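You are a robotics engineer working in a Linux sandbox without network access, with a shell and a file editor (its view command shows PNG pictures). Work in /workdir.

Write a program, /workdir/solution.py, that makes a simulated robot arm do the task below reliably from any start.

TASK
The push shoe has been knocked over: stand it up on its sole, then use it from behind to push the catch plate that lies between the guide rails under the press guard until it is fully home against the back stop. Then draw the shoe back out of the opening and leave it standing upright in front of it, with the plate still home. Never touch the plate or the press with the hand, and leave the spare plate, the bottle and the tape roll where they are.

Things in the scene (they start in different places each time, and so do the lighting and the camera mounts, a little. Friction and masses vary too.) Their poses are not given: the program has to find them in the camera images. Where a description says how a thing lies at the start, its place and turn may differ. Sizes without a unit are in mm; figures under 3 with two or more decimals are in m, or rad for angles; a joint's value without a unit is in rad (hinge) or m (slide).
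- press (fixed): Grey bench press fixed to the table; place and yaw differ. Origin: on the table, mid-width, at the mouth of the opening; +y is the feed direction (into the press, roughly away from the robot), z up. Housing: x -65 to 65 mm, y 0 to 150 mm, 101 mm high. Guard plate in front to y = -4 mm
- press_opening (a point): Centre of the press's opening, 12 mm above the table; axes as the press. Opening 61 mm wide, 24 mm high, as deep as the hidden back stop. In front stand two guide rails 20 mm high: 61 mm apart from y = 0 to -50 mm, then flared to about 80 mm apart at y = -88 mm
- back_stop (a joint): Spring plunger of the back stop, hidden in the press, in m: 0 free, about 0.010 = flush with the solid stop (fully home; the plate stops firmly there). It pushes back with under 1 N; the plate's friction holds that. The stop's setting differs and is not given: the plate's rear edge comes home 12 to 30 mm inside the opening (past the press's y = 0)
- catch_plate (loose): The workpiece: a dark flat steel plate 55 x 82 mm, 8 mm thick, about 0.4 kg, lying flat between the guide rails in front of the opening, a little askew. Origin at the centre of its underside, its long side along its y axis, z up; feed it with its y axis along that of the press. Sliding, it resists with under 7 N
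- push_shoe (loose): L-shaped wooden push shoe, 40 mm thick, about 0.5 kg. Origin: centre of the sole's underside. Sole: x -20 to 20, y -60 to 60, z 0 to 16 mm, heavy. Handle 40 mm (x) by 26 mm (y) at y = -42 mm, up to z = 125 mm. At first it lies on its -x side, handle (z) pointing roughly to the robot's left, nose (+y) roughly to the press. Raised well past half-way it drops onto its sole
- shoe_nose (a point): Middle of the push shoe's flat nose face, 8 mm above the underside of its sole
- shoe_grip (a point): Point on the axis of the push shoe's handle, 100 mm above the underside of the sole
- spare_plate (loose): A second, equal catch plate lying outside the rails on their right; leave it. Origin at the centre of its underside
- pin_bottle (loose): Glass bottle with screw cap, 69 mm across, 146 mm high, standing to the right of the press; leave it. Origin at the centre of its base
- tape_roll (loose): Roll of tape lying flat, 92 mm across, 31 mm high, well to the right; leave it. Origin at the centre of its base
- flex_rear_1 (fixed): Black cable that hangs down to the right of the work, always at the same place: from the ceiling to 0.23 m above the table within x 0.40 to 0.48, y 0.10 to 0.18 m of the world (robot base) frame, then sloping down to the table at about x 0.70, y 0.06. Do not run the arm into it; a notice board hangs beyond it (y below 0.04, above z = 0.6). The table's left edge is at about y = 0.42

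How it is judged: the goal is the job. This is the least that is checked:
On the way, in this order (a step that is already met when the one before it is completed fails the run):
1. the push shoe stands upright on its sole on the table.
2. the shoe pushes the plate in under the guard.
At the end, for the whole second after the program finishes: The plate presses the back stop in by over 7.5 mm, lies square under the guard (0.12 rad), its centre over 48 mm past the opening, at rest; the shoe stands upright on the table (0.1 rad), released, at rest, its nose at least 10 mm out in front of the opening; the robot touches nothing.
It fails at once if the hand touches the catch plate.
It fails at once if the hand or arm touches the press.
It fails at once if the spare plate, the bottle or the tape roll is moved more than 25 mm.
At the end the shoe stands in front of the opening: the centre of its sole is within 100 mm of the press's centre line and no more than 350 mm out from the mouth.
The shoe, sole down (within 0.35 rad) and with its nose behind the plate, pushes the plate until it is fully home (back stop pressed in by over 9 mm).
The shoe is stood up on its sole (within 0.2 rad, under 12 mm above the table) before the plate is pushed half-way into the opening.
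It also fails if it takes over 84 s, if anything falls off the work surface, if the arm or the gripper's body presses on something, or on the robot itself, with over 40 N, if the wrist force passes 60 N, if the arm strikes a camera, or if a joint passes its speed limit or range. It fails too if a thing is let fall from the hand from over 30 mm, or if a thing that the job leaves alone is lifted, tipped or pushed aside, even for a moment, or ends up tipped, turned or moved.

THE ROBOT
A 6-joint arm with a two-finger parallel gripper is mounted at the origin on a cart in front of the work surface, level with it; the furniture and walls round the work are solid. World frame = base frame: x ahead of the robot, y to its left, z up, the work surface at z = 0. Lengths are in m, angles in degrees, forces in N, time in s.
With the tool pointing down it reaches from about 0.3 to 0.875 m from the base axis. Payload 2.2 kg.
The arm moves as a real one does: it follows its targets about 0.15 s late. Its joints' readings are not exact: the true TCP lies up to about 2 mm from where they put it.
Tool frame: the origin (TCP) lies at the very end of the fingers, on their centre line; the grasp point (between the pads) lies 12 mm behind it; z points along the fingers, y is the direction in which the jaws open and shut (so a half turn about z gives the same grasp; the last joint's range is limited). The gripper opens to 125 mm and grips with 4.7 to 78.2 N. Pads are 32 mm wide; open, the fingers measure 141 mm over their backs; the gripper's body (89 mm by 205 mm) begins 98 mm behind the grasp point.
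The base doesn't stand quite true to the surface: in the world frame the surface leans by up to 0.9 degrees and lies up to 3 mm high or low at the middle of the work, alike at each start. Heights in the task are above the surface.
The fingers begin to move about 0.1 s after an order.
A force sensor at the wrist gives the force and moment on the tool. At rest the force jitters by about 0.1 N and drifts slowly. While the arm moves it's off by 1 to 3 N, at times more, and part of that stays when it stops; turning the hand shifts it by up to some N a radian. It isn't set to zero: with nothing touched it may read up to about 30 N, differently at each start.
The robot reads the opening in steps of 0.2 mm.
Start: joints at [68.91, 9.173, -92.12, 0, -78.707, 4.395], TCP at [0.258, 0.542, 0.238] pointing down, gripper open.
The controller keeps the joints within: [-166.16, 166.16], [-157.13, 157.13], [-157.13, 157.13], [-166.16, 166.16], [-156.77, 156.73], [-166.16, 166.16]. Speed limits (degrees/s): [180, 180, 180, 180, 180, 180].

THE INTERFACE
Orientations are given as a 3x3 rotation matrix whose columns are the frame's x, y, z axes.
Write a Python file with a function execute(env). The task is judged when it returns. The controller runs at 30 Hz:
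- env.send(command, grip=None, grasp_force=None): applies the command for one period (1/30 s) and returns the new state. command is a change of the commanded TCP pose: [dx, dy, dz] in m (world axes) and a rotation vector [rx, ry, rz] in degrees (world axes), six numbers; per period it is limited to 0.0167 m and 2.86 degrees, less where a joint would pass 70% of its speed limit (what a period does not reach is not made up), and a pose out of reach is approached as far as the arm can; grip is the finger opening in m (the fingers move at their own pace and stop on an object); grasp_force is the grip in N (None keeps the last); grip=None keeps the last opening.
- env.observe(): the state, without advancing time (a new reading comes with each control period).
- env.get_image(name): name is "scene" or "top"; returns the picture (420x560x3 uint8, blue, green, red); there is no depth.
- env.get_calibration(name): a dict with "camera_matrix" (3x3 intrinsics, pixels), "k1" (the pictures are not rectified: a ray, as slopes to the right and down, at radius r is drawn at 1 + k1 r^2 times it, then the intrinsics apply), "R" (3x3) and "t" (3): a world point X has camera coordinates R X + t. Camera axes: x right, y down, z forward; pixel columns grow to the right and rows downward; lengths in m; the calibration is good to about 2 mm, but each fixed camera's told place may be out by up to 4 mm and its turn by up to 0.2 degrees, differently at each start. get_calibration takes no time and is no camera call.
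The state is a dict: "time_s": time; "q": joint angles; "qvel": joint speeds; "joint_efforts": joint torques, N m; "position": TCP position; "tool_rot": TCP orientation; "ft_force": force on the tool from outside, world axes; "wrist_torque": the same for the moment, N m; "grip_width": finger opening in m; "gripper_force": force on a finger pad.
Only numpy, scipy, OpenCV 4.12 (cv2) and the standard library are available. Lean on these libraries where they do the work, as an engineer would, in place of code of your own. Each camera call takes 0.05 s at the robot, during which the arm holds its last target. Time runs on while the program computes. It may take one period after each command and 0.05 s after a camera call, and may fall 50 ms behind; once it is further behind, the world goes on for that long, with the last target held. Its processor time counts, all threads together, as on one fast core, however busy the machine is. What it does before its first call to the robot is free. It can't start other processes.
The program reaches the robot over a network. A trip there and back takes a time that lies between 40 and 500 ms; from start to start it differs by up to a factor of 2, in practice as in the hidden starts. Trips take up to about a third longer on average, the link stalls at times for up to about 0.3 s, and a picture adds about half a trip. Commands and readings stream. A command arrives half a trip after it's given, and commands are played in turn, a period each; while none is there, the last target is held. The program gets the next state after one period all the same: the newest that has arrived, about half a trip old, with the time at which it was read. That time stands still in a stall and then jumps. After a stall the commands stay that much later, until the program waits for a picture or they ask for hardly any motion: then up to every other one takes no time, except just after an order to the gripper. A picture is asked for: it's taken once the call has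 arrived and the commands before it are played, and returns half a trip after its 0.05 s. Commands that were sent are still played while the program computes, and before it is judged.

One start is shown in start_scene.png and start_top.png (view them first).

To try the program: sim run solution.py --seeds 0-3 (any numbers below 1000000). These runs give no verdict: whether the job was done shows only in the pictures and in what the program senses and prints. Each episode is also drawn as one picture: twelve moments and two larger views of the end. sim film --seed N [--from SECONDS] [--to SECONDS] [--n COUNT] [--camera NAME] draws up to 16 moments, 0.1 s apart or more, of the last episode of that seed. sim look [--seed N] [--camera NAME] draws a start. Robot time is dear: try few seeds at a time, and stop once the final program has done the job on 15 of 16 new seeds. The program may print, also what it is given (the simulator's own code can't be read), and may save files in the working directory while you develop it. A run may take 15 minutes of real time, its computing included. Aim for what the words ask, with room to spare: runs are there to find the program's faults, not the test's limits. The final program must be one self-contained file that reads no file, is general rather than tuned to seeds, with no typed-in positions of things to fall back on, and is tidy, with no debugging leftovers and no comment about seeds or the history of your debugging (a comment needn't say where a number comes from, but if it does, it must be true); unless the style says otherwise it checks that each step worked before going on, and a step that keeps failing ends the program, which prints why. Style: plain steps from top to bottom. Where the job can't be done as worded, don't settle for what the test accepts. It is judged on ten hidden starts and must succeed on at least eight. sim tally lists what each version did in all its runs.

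View /workdir/start_scene.png

View /workdir/start_top.png

```bash
cd /workdir; ls -la; sim --help; sim run --help; sim look --help; sim film --help; nproc; python3 -c "import matplotlib; print(1)"
```

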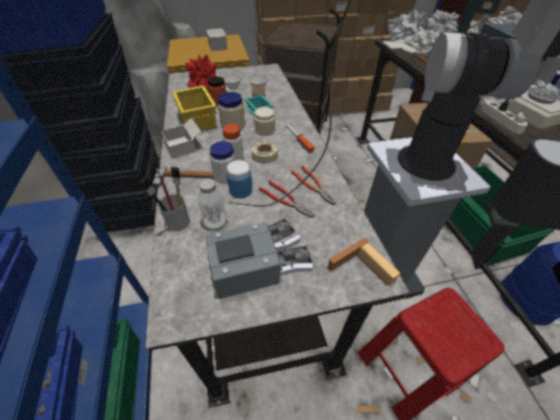

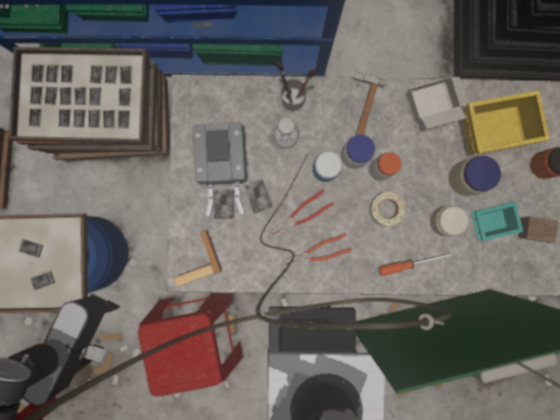

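```text
total 676
drwxr-xr-x  3 agent agent   4096 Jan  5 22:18 .
drwxr-xr-x 23 root  root    4096 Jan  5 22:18 ..
drwxr-xr-x  2 agent agent   4096 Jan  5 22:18 pics
-rw-r--r--  1 agent agent 388557 Jan  1  1970 start_scene.png
-rw-r--r--  1 agent agent 289113 Jan  1  1970 start_top.png
usage: sim [-h] {run,look,film,tally} ...

positional arguments:
  {run,look,film,tally}

options:
  -h, --help            show this help message and exit
usage: sim run [-h] [--seeds SEEDS] [--film] program

positional arguments:
  program

options:
  -h, --help     show this help message and exit
  --seeds SEEDS
  --film
usage: sim look [-h] [--seed SEED] [--camera CAMERA]

options:
  -h, --help       show this help message and exit
  --seed SEED
  --camera CAMERA
usage: sim film [-h] [--seed SEED] [--from START] [--to STOP] [--n N]
                [--camera CAMERA]

options:
  -h, --help       show this help message and exit
  --seed SEED
  --from START
  --to STOP
  --n N
  --camera CAMERA
4
Traceback (most recent call last):
  File "<string>", line 1, in <module>
    import matplotlib; print(1)
    ^^^^^^^^^^^^^^^^^
ModuleNotFoundError: No module named 'matplotlib'
```

```bash
cd /workdir; mkdir -p data; cat > cap.py <<'E'
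import numpy as np, pickle, time, os
def execute(env):
    d={'s':env.observe()}
    for n in ('top','scene'):
        d[n+'_cal']=env.get_calibration(n)
        d[n]=[env.get_image(n) for _ in range(3)]
    print(env.observe()['time_s'], d['top_cal']['t'])
    pickle.dump(d,open('data/cap_%.5f.pkl'%d['top_cal']['t'][0],'wb'))
E
time sim run cap.py --seeds 0-7; ls data pics; python3 -c "
import pickle,glob
d=pickle.load(open(glob.glob('data/*')[0],'rb'));print(d['s'],d['top_cal'],d['scene_cal'])"
```

```text
seed 0: ran (3.18 s)
  peaks (forces smoothed over 0.04 s; joint_speed as a share of its limit): {'wrist_N': 0.78, 'joint_speed': 0.0}
  printed:
    1.7917 [0.13670274 0.56851101 1.33443056]
seed 1: ran (2.74 s)
  peaks (forces smoothed over 0.04 s; joint_speed as a share of its limit): {'wrist_N': 0.78, 'joint_speed': 0.0}
  printed:
    1.3833 [0.12922836 0.53451044 1.34591655]
seed 2: ran (2.81 s)
  peaks (forces smoothed over 0.04 s; joint_speed as a share of its limit): {'wrist_N': 0.78, 'joint_speed': 0.0}
  printed:
    1.4417 [0.14227112 0.54760249 1.3600725 ]
seed 3: ran (2.49 s)
  peaks (forces smoothed over 0.04 s; joint_speed as a share of its limit): {'wrist_N': 0.78, 'joint_speed': 0.0}
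  printed:
    1.15 [0.13425497 0.54667023 1.36212228]
seed 4: ran (2.68 s)
  peaks (forces smoothed over 0.04 s; joint_speed as a share of its limit): {'wrist_N': 0.78, 'joint_speed': 0.0}
  printed:
    1.325 [0.13432849 0.57058638 1.32846946]
seed 5: ran (2.95 s)
  peaks (forces smoothed over 0.04 s; joint_speed as a share of its limit): {'wrist_N': 0.78, 'joint_speed': 0.0}
  printed:
    1.5583 [0.13368924 0.55526703 1.35542571]
seed 6: ran (2.68 s)
  peaks (forces smoothed over 0.04 s; joint_speed as a share of its limit): {'wrist_N': 0.78, 'joint_speed': 0.0}
  printed:
    1.3333 [0.10424338 0.55071336 1.36071944]
seed 7: ran (2.98 s)
  peaks (forces smoothed over 0.04 s; joint_speed as a share of its limit): {'wrist_N': 0.78, 'joint_speed': 0.0}
  printed:
    1.6 [0.11143253 0.54274046 1.34206493]
8 run
data:
cap_0.10424.pkl
cap_0.11143.pkl
cap_0.12923.pkl
cap_0.13369.pkl
cap_0.13425.pkl
cap_0.13433.pkl
cap_0.13670.pkl
cap_0.14227.pkl

pics:
{'time_s': 0.0, 'q': array([ 68.91933224,   9.5294209 , -92.68836053,   0.13606669,
       -78.6883324 ,   4.39288956]), 'qvel': array([-0.00848707,  0.5413077 , -0.67217071,  0.00798932, -0.04154593,
        0.00699189]), 'joint_efforts': array([-2.78469351e-01, -4.00824391e+01,  2.98323477e+01, -1.84889177e+00,
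       -1.67755718e-01,  7.74592742e-03]), 'position': array([0.25520077, 0.53682917, 0.2293861 ]), 'tool_rot': array([[ 0.43046892,  0.90257117, -0.00786064],
       [ 0.90246454, -0.43053927, -0.01391753],
       [-0.01594587, -0.00110288, -0.99987225]]), 'ft_force': array([ 1.69171852, -8.60505706, -1.67571008]), 'wrist_torque': array([-0.52141084, -0.17503272,  0.36301166]), 'gripper_force': 0.0, 'grip_width': 0.12509499999999998} {'camera_matrix': array([[490.72088269,   0.        , 282.90722767],
       [  0.        , 490.72088269, 210.72372483],
       [  0.        ,   0.        ,   1.        ]]), 'k1': -0.04206418409426484, 'R': array([[-0.01854984, -0.99980947, -0.00607616],
       [-0.99853093,  0.01883488, -0.05080577],
       [ 0.05091053,  0.0051248 , -0.99869007]]), 't': array([0.13368924, 0.55526703, 1.35542571])} {'camera_matrix': array([[297.54726024,   0.        , 274.95470581],
       [  0.        , 297.54726024, 206.25398996],
       [  0.        ,   0.        ,   1.        ]]), 'k1': -0.048357896497804385, 'R': array([[-0.97533674,  0.22071164, -0.00214812],
       [ 0.15374565,  0.67236316, -0.72407876],
       [-0.15836829, -0.70655089, -0.68971395]]), 't': array([ 0.5363468, -0.1322154,  1.0594291])}

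real	0m14.729s
user	0m0.026s
sys	0m0.000s
```

```bash
cd /workdir; i=0; for t in 13670 12923 14227 13425 13433 13369 10424 11143; do mv data/cap_0.$t.pkl data/s$i.pkl; i=$((i+1)); done
cat > v.py <<'E'
import pickle,numpy as np,cv2
T=[];S=[]
for i in range(8):
    d=pickle.load(open(f'data/s{i}.pkl','rb'))
    for n in('top','scene'):
        c=d[n+'_cal'];print(i,n,-c['R'].T@c['t'],c['camera_matrix'][0],np.std(d[n][0].astype(float)-d[n][1])/1.41)
    T.append(cv2.resize(np.mean(d['top'],0).astype('uint8')[100:310,150:310],None,fx=3,fy=3,interpolation=cv2.INTER_CUBIC))
    S.append(cv2.resize(np.mean(d['scene'],0).astype('uint8')[190:320,190:420],None,fx=3,fy=3,interpolation=cv2.INTER_CUBIC))
cv2.imwrite('pics/t.png',np.vstack([np.hstack(T[:4]),np.hstack(T[4:])]))
cv2.imwrite('pics/s.png',np.vstack([np.hstack(S[k:k+2]) for k in (0,2,4,6)]))
d=pickle.load(open(f'data/s0.pkl','rb'))
cv2.imwrite('pics/t0.png',cv2.resize(np.mean(d['top'],0).astype('uint8')[110:300,160:290],None,fx=7,fy=7,interpolation=cv2.INTER_CUBIC))
cv2.imwrite('pics/s0.png',cv2.resize(np.mean(d['scene'],0).astype('uint8')[200:310,195:410],None,fx=7,fy=7,interpolation=cv2.INTER_CUBIC))
E
python3 v.py
```

View /workdir/pics/t.png

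View /workdir/pics/s.png

View /workdir/pics/t0.png

View /workdir/pics/s0.png

```text
0 top [0.50995707 0.12887357 1.35865107] [490.72088269   0.         282.90722767] 0.8209658572365325
0 scene [0.70526434 0.69268332 0.63382452] [297.54726024   0.         274.95470581] 2.065872659133196
1 top [0.51218862 0.1174542  1.35564009] [490.72088269   0.         282.90722767] 0.8616801725947574
1 scene [0.7205987  0.71044303 0.63847219] [297.54726024   0.         274.95470581] 2.155802093106159
2 top [0.49687178 0.11064975 1.38231033] [490.72088269   0.         282.90722767] 0.8833283141598876
2 scene [0.70130557 0.69067808 0.6444069 ] [297.54726024   0.         274.95470581] 2.2579348815335436
3 top [0.51232572 0.1101409  1.37754897] [490.72088269   0.         282.90722767] 0.8151507024401468
3 scene [0.71023335 0.7018658  0.64857046] [297.54726024   0.         274.95470581] 2.3303185026494604
4 top [0.51395287 0.11597382 1.35308779] [490.72088269   0.         282.90722767] 0.9468726460082203
4 scene [0.71699562 0.71319488 0.65838546] [297.54726024   0.         274.95470581] 2.267281912616311
5 top [0.48792578 0.1162591  1.38267328] [490.72088269   0.         282.90722767] 1.0147822779801683
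5 scene [0.71122626 0.71905935 0.6361208 ] [297.54726024   0.         274.95470581] 2.3865800399852257
6 top [0.49658624 0.09704191 1.38191688] [490.72088269   0.         282.90722767] 0.896205059588121
6 scene [0.72267848 0.71864377 0.65958224] [297.54726024   0.         274.95470581] 2.167850590234061
7 top [0.51398821 0.12747014 1.35192092] [490.72088269   0.         282.90722767] 1.0477242062618772
7 scene [0.69185851 0.69771573 0.6321636 ] [297.54726024   0.         274.95470581] 2.2579984604331607
```

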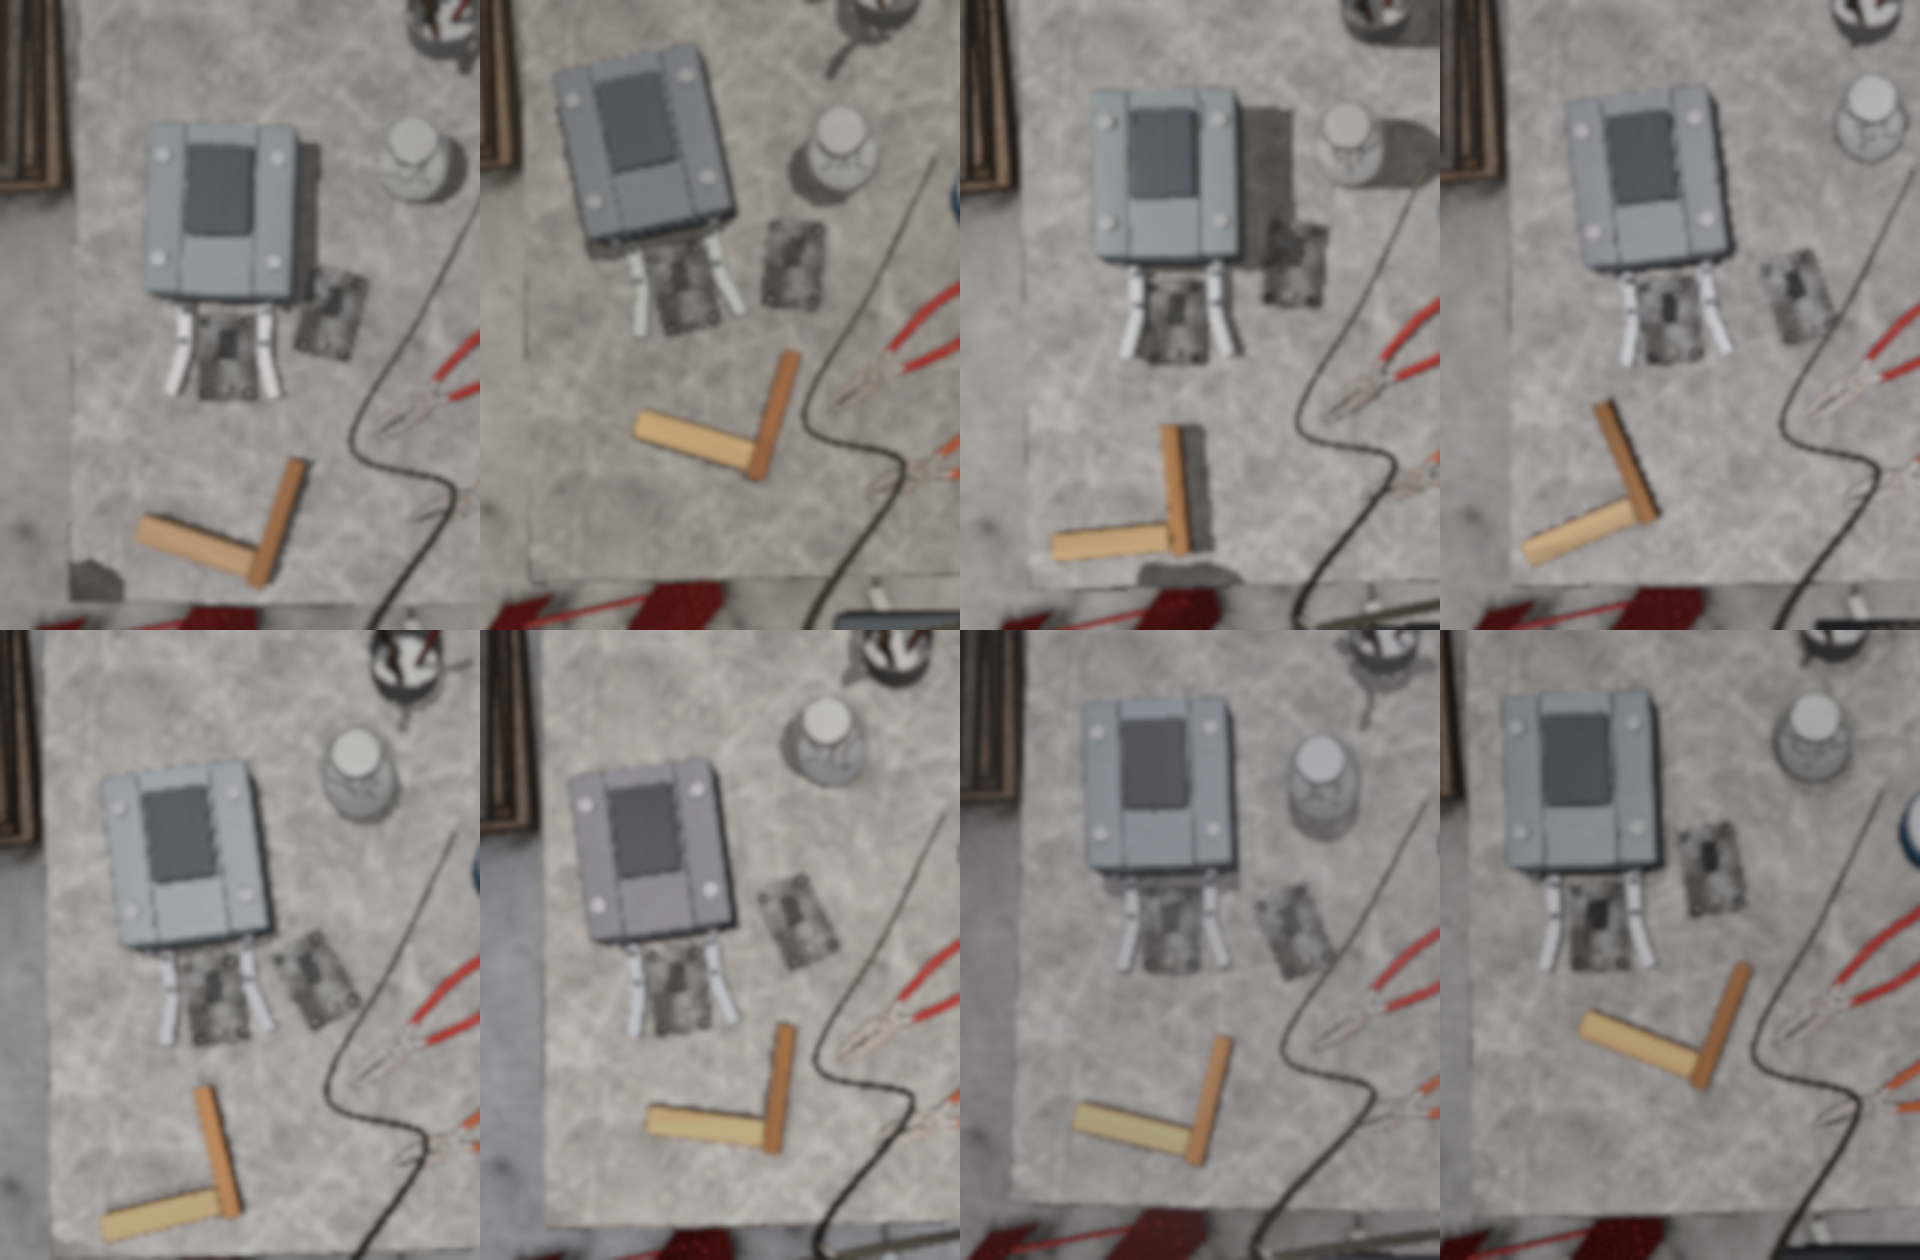

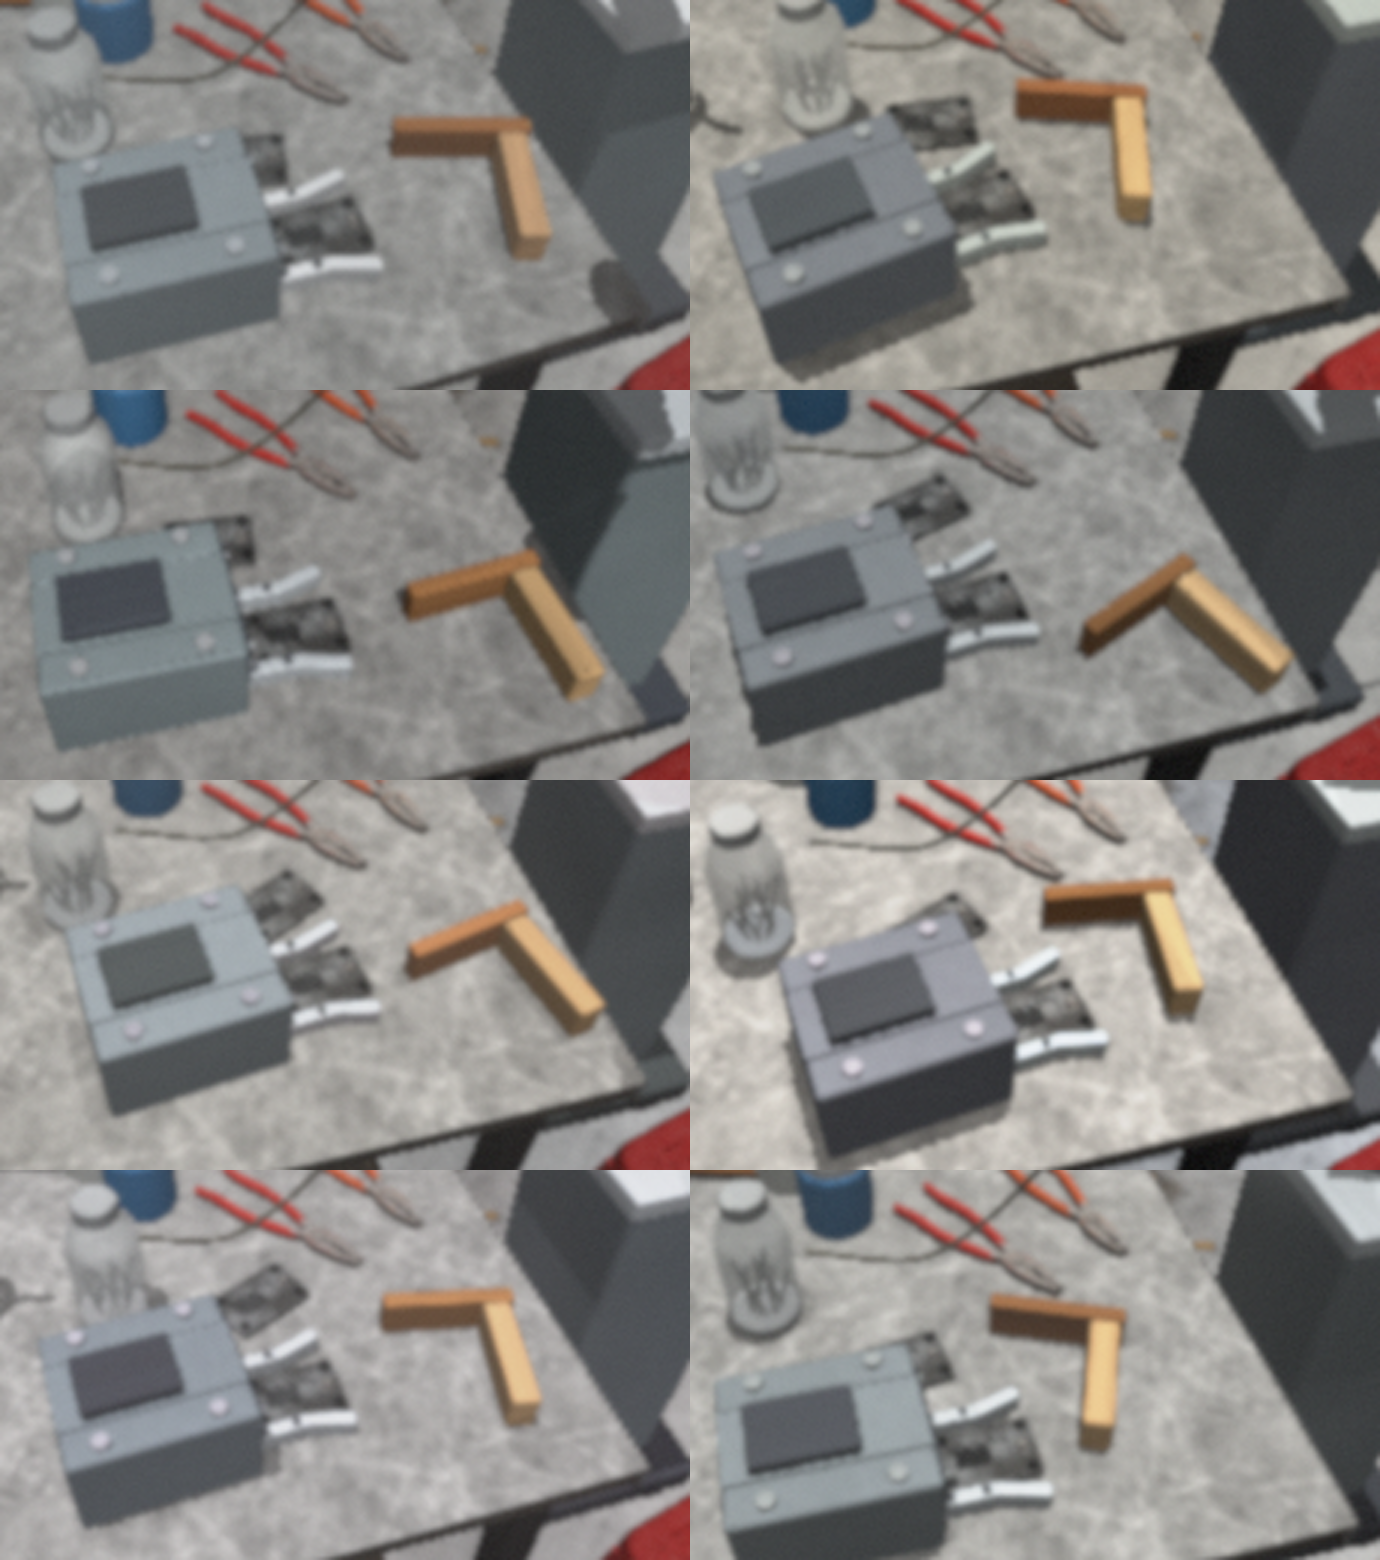

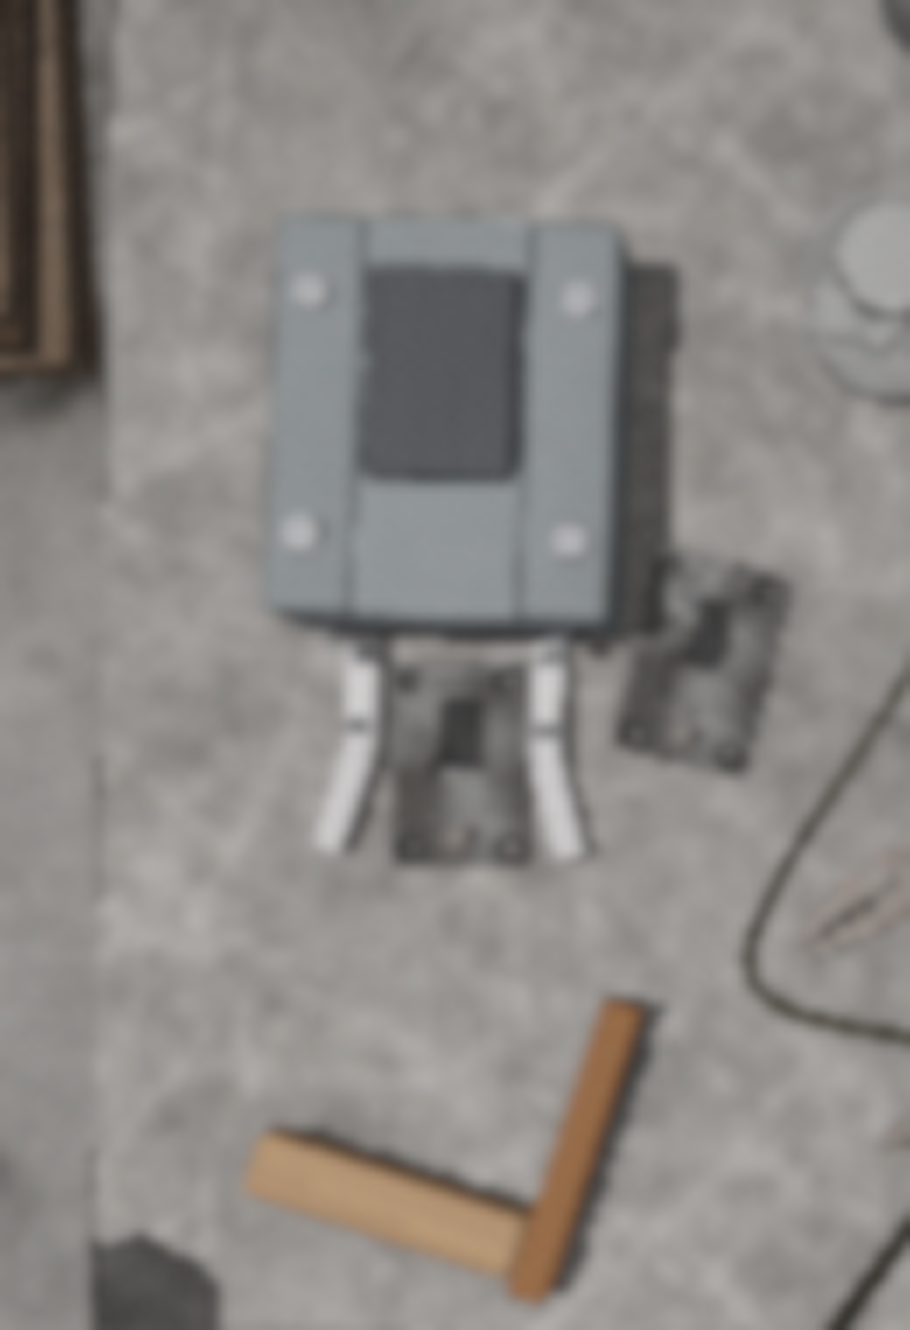

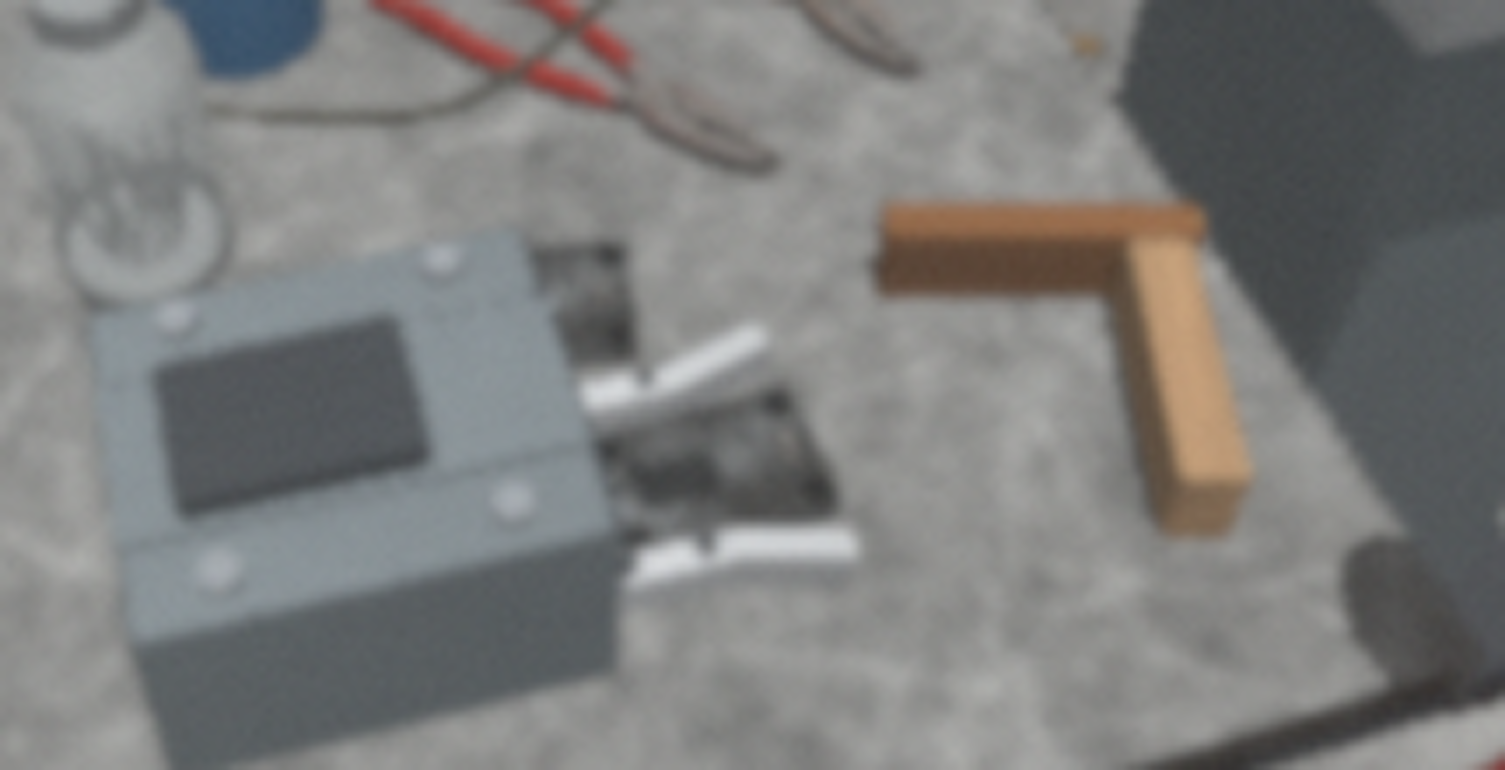

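```bash
cd /workdir; cat > g.py <<'E'
import pickle,numpy as np,cv2
def project(c,X):
    P=X@c['R'].T+c['t']; s=P[...,:2]/P[...,2:]
    s=s*(1+c['k1']*(s**2).sum(-1,keepdims=True)); K=c['camera_matrix']
    return s*[K[0,0],K[1,1]]+K[:2,2]
def load(i):
    d=pickle.load(open(f'data/s{i}.pkl','rb'))
    return {n:(np.mean(d[n],0).astype('float32'),d[n+'_cal']) for n in('top','scene')}
if __name__=='__main__':
  out=[]
  for i,z in((2,.02),(2,.101),(1,.02)):
    im,c=load(i)['top']
    xs=np.arange(.85,.25,-.0005);ys=np.arange(.45,.1,-.0005)
    X=np.stack(np.broadcast_arrays(xs[:,None],ys[None],z),-1)
    r=cv2.remap(im,project(c,X).astype('float32'),None,cv2.INTER_CUBIC).clip(0,255).astype('uint8')
    for k in range(0,1200,100): cv2.line(r,(0,k),(700,k),(0,255,255),1);cv2.putText(r,'%.2f'%xs[k],(0,k+12),0,.5,(0,0,255))
    for k in range(0,700,100): cv2.line(r,(k,0),(k,1200),(0,255,255),1);cv2.putText(r,'%.2f'%ys[k],(k,30),0,.5,(0,0,255))
    out.append(r)
  cv2.imwrite('pics/r.png',np.hstack(out))
  v=load(2)
  cv2.imwrite('pics/c.png',np.hstack([cv2.resize(v['top'][0][120:400,220:460],None,fx=4,fy=4,interpolation=cv2.INTER_CUBIC),cv2.resize(v['scene'][0][0:280,200:440]*1.5,None,fx=4,fy=4,interpolation=cv2.INTER_CUBIC)]).clip(0,255).astype('uint8'))
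E
python3 g.py; sim look --seed 1; sim look --seed 1 --camera x
```

View /workdir/pics/r.png

View /workdir/pics/c.png

```text
picture: /workdir/pics/look_1.png
refused: cameras: scene, top
```

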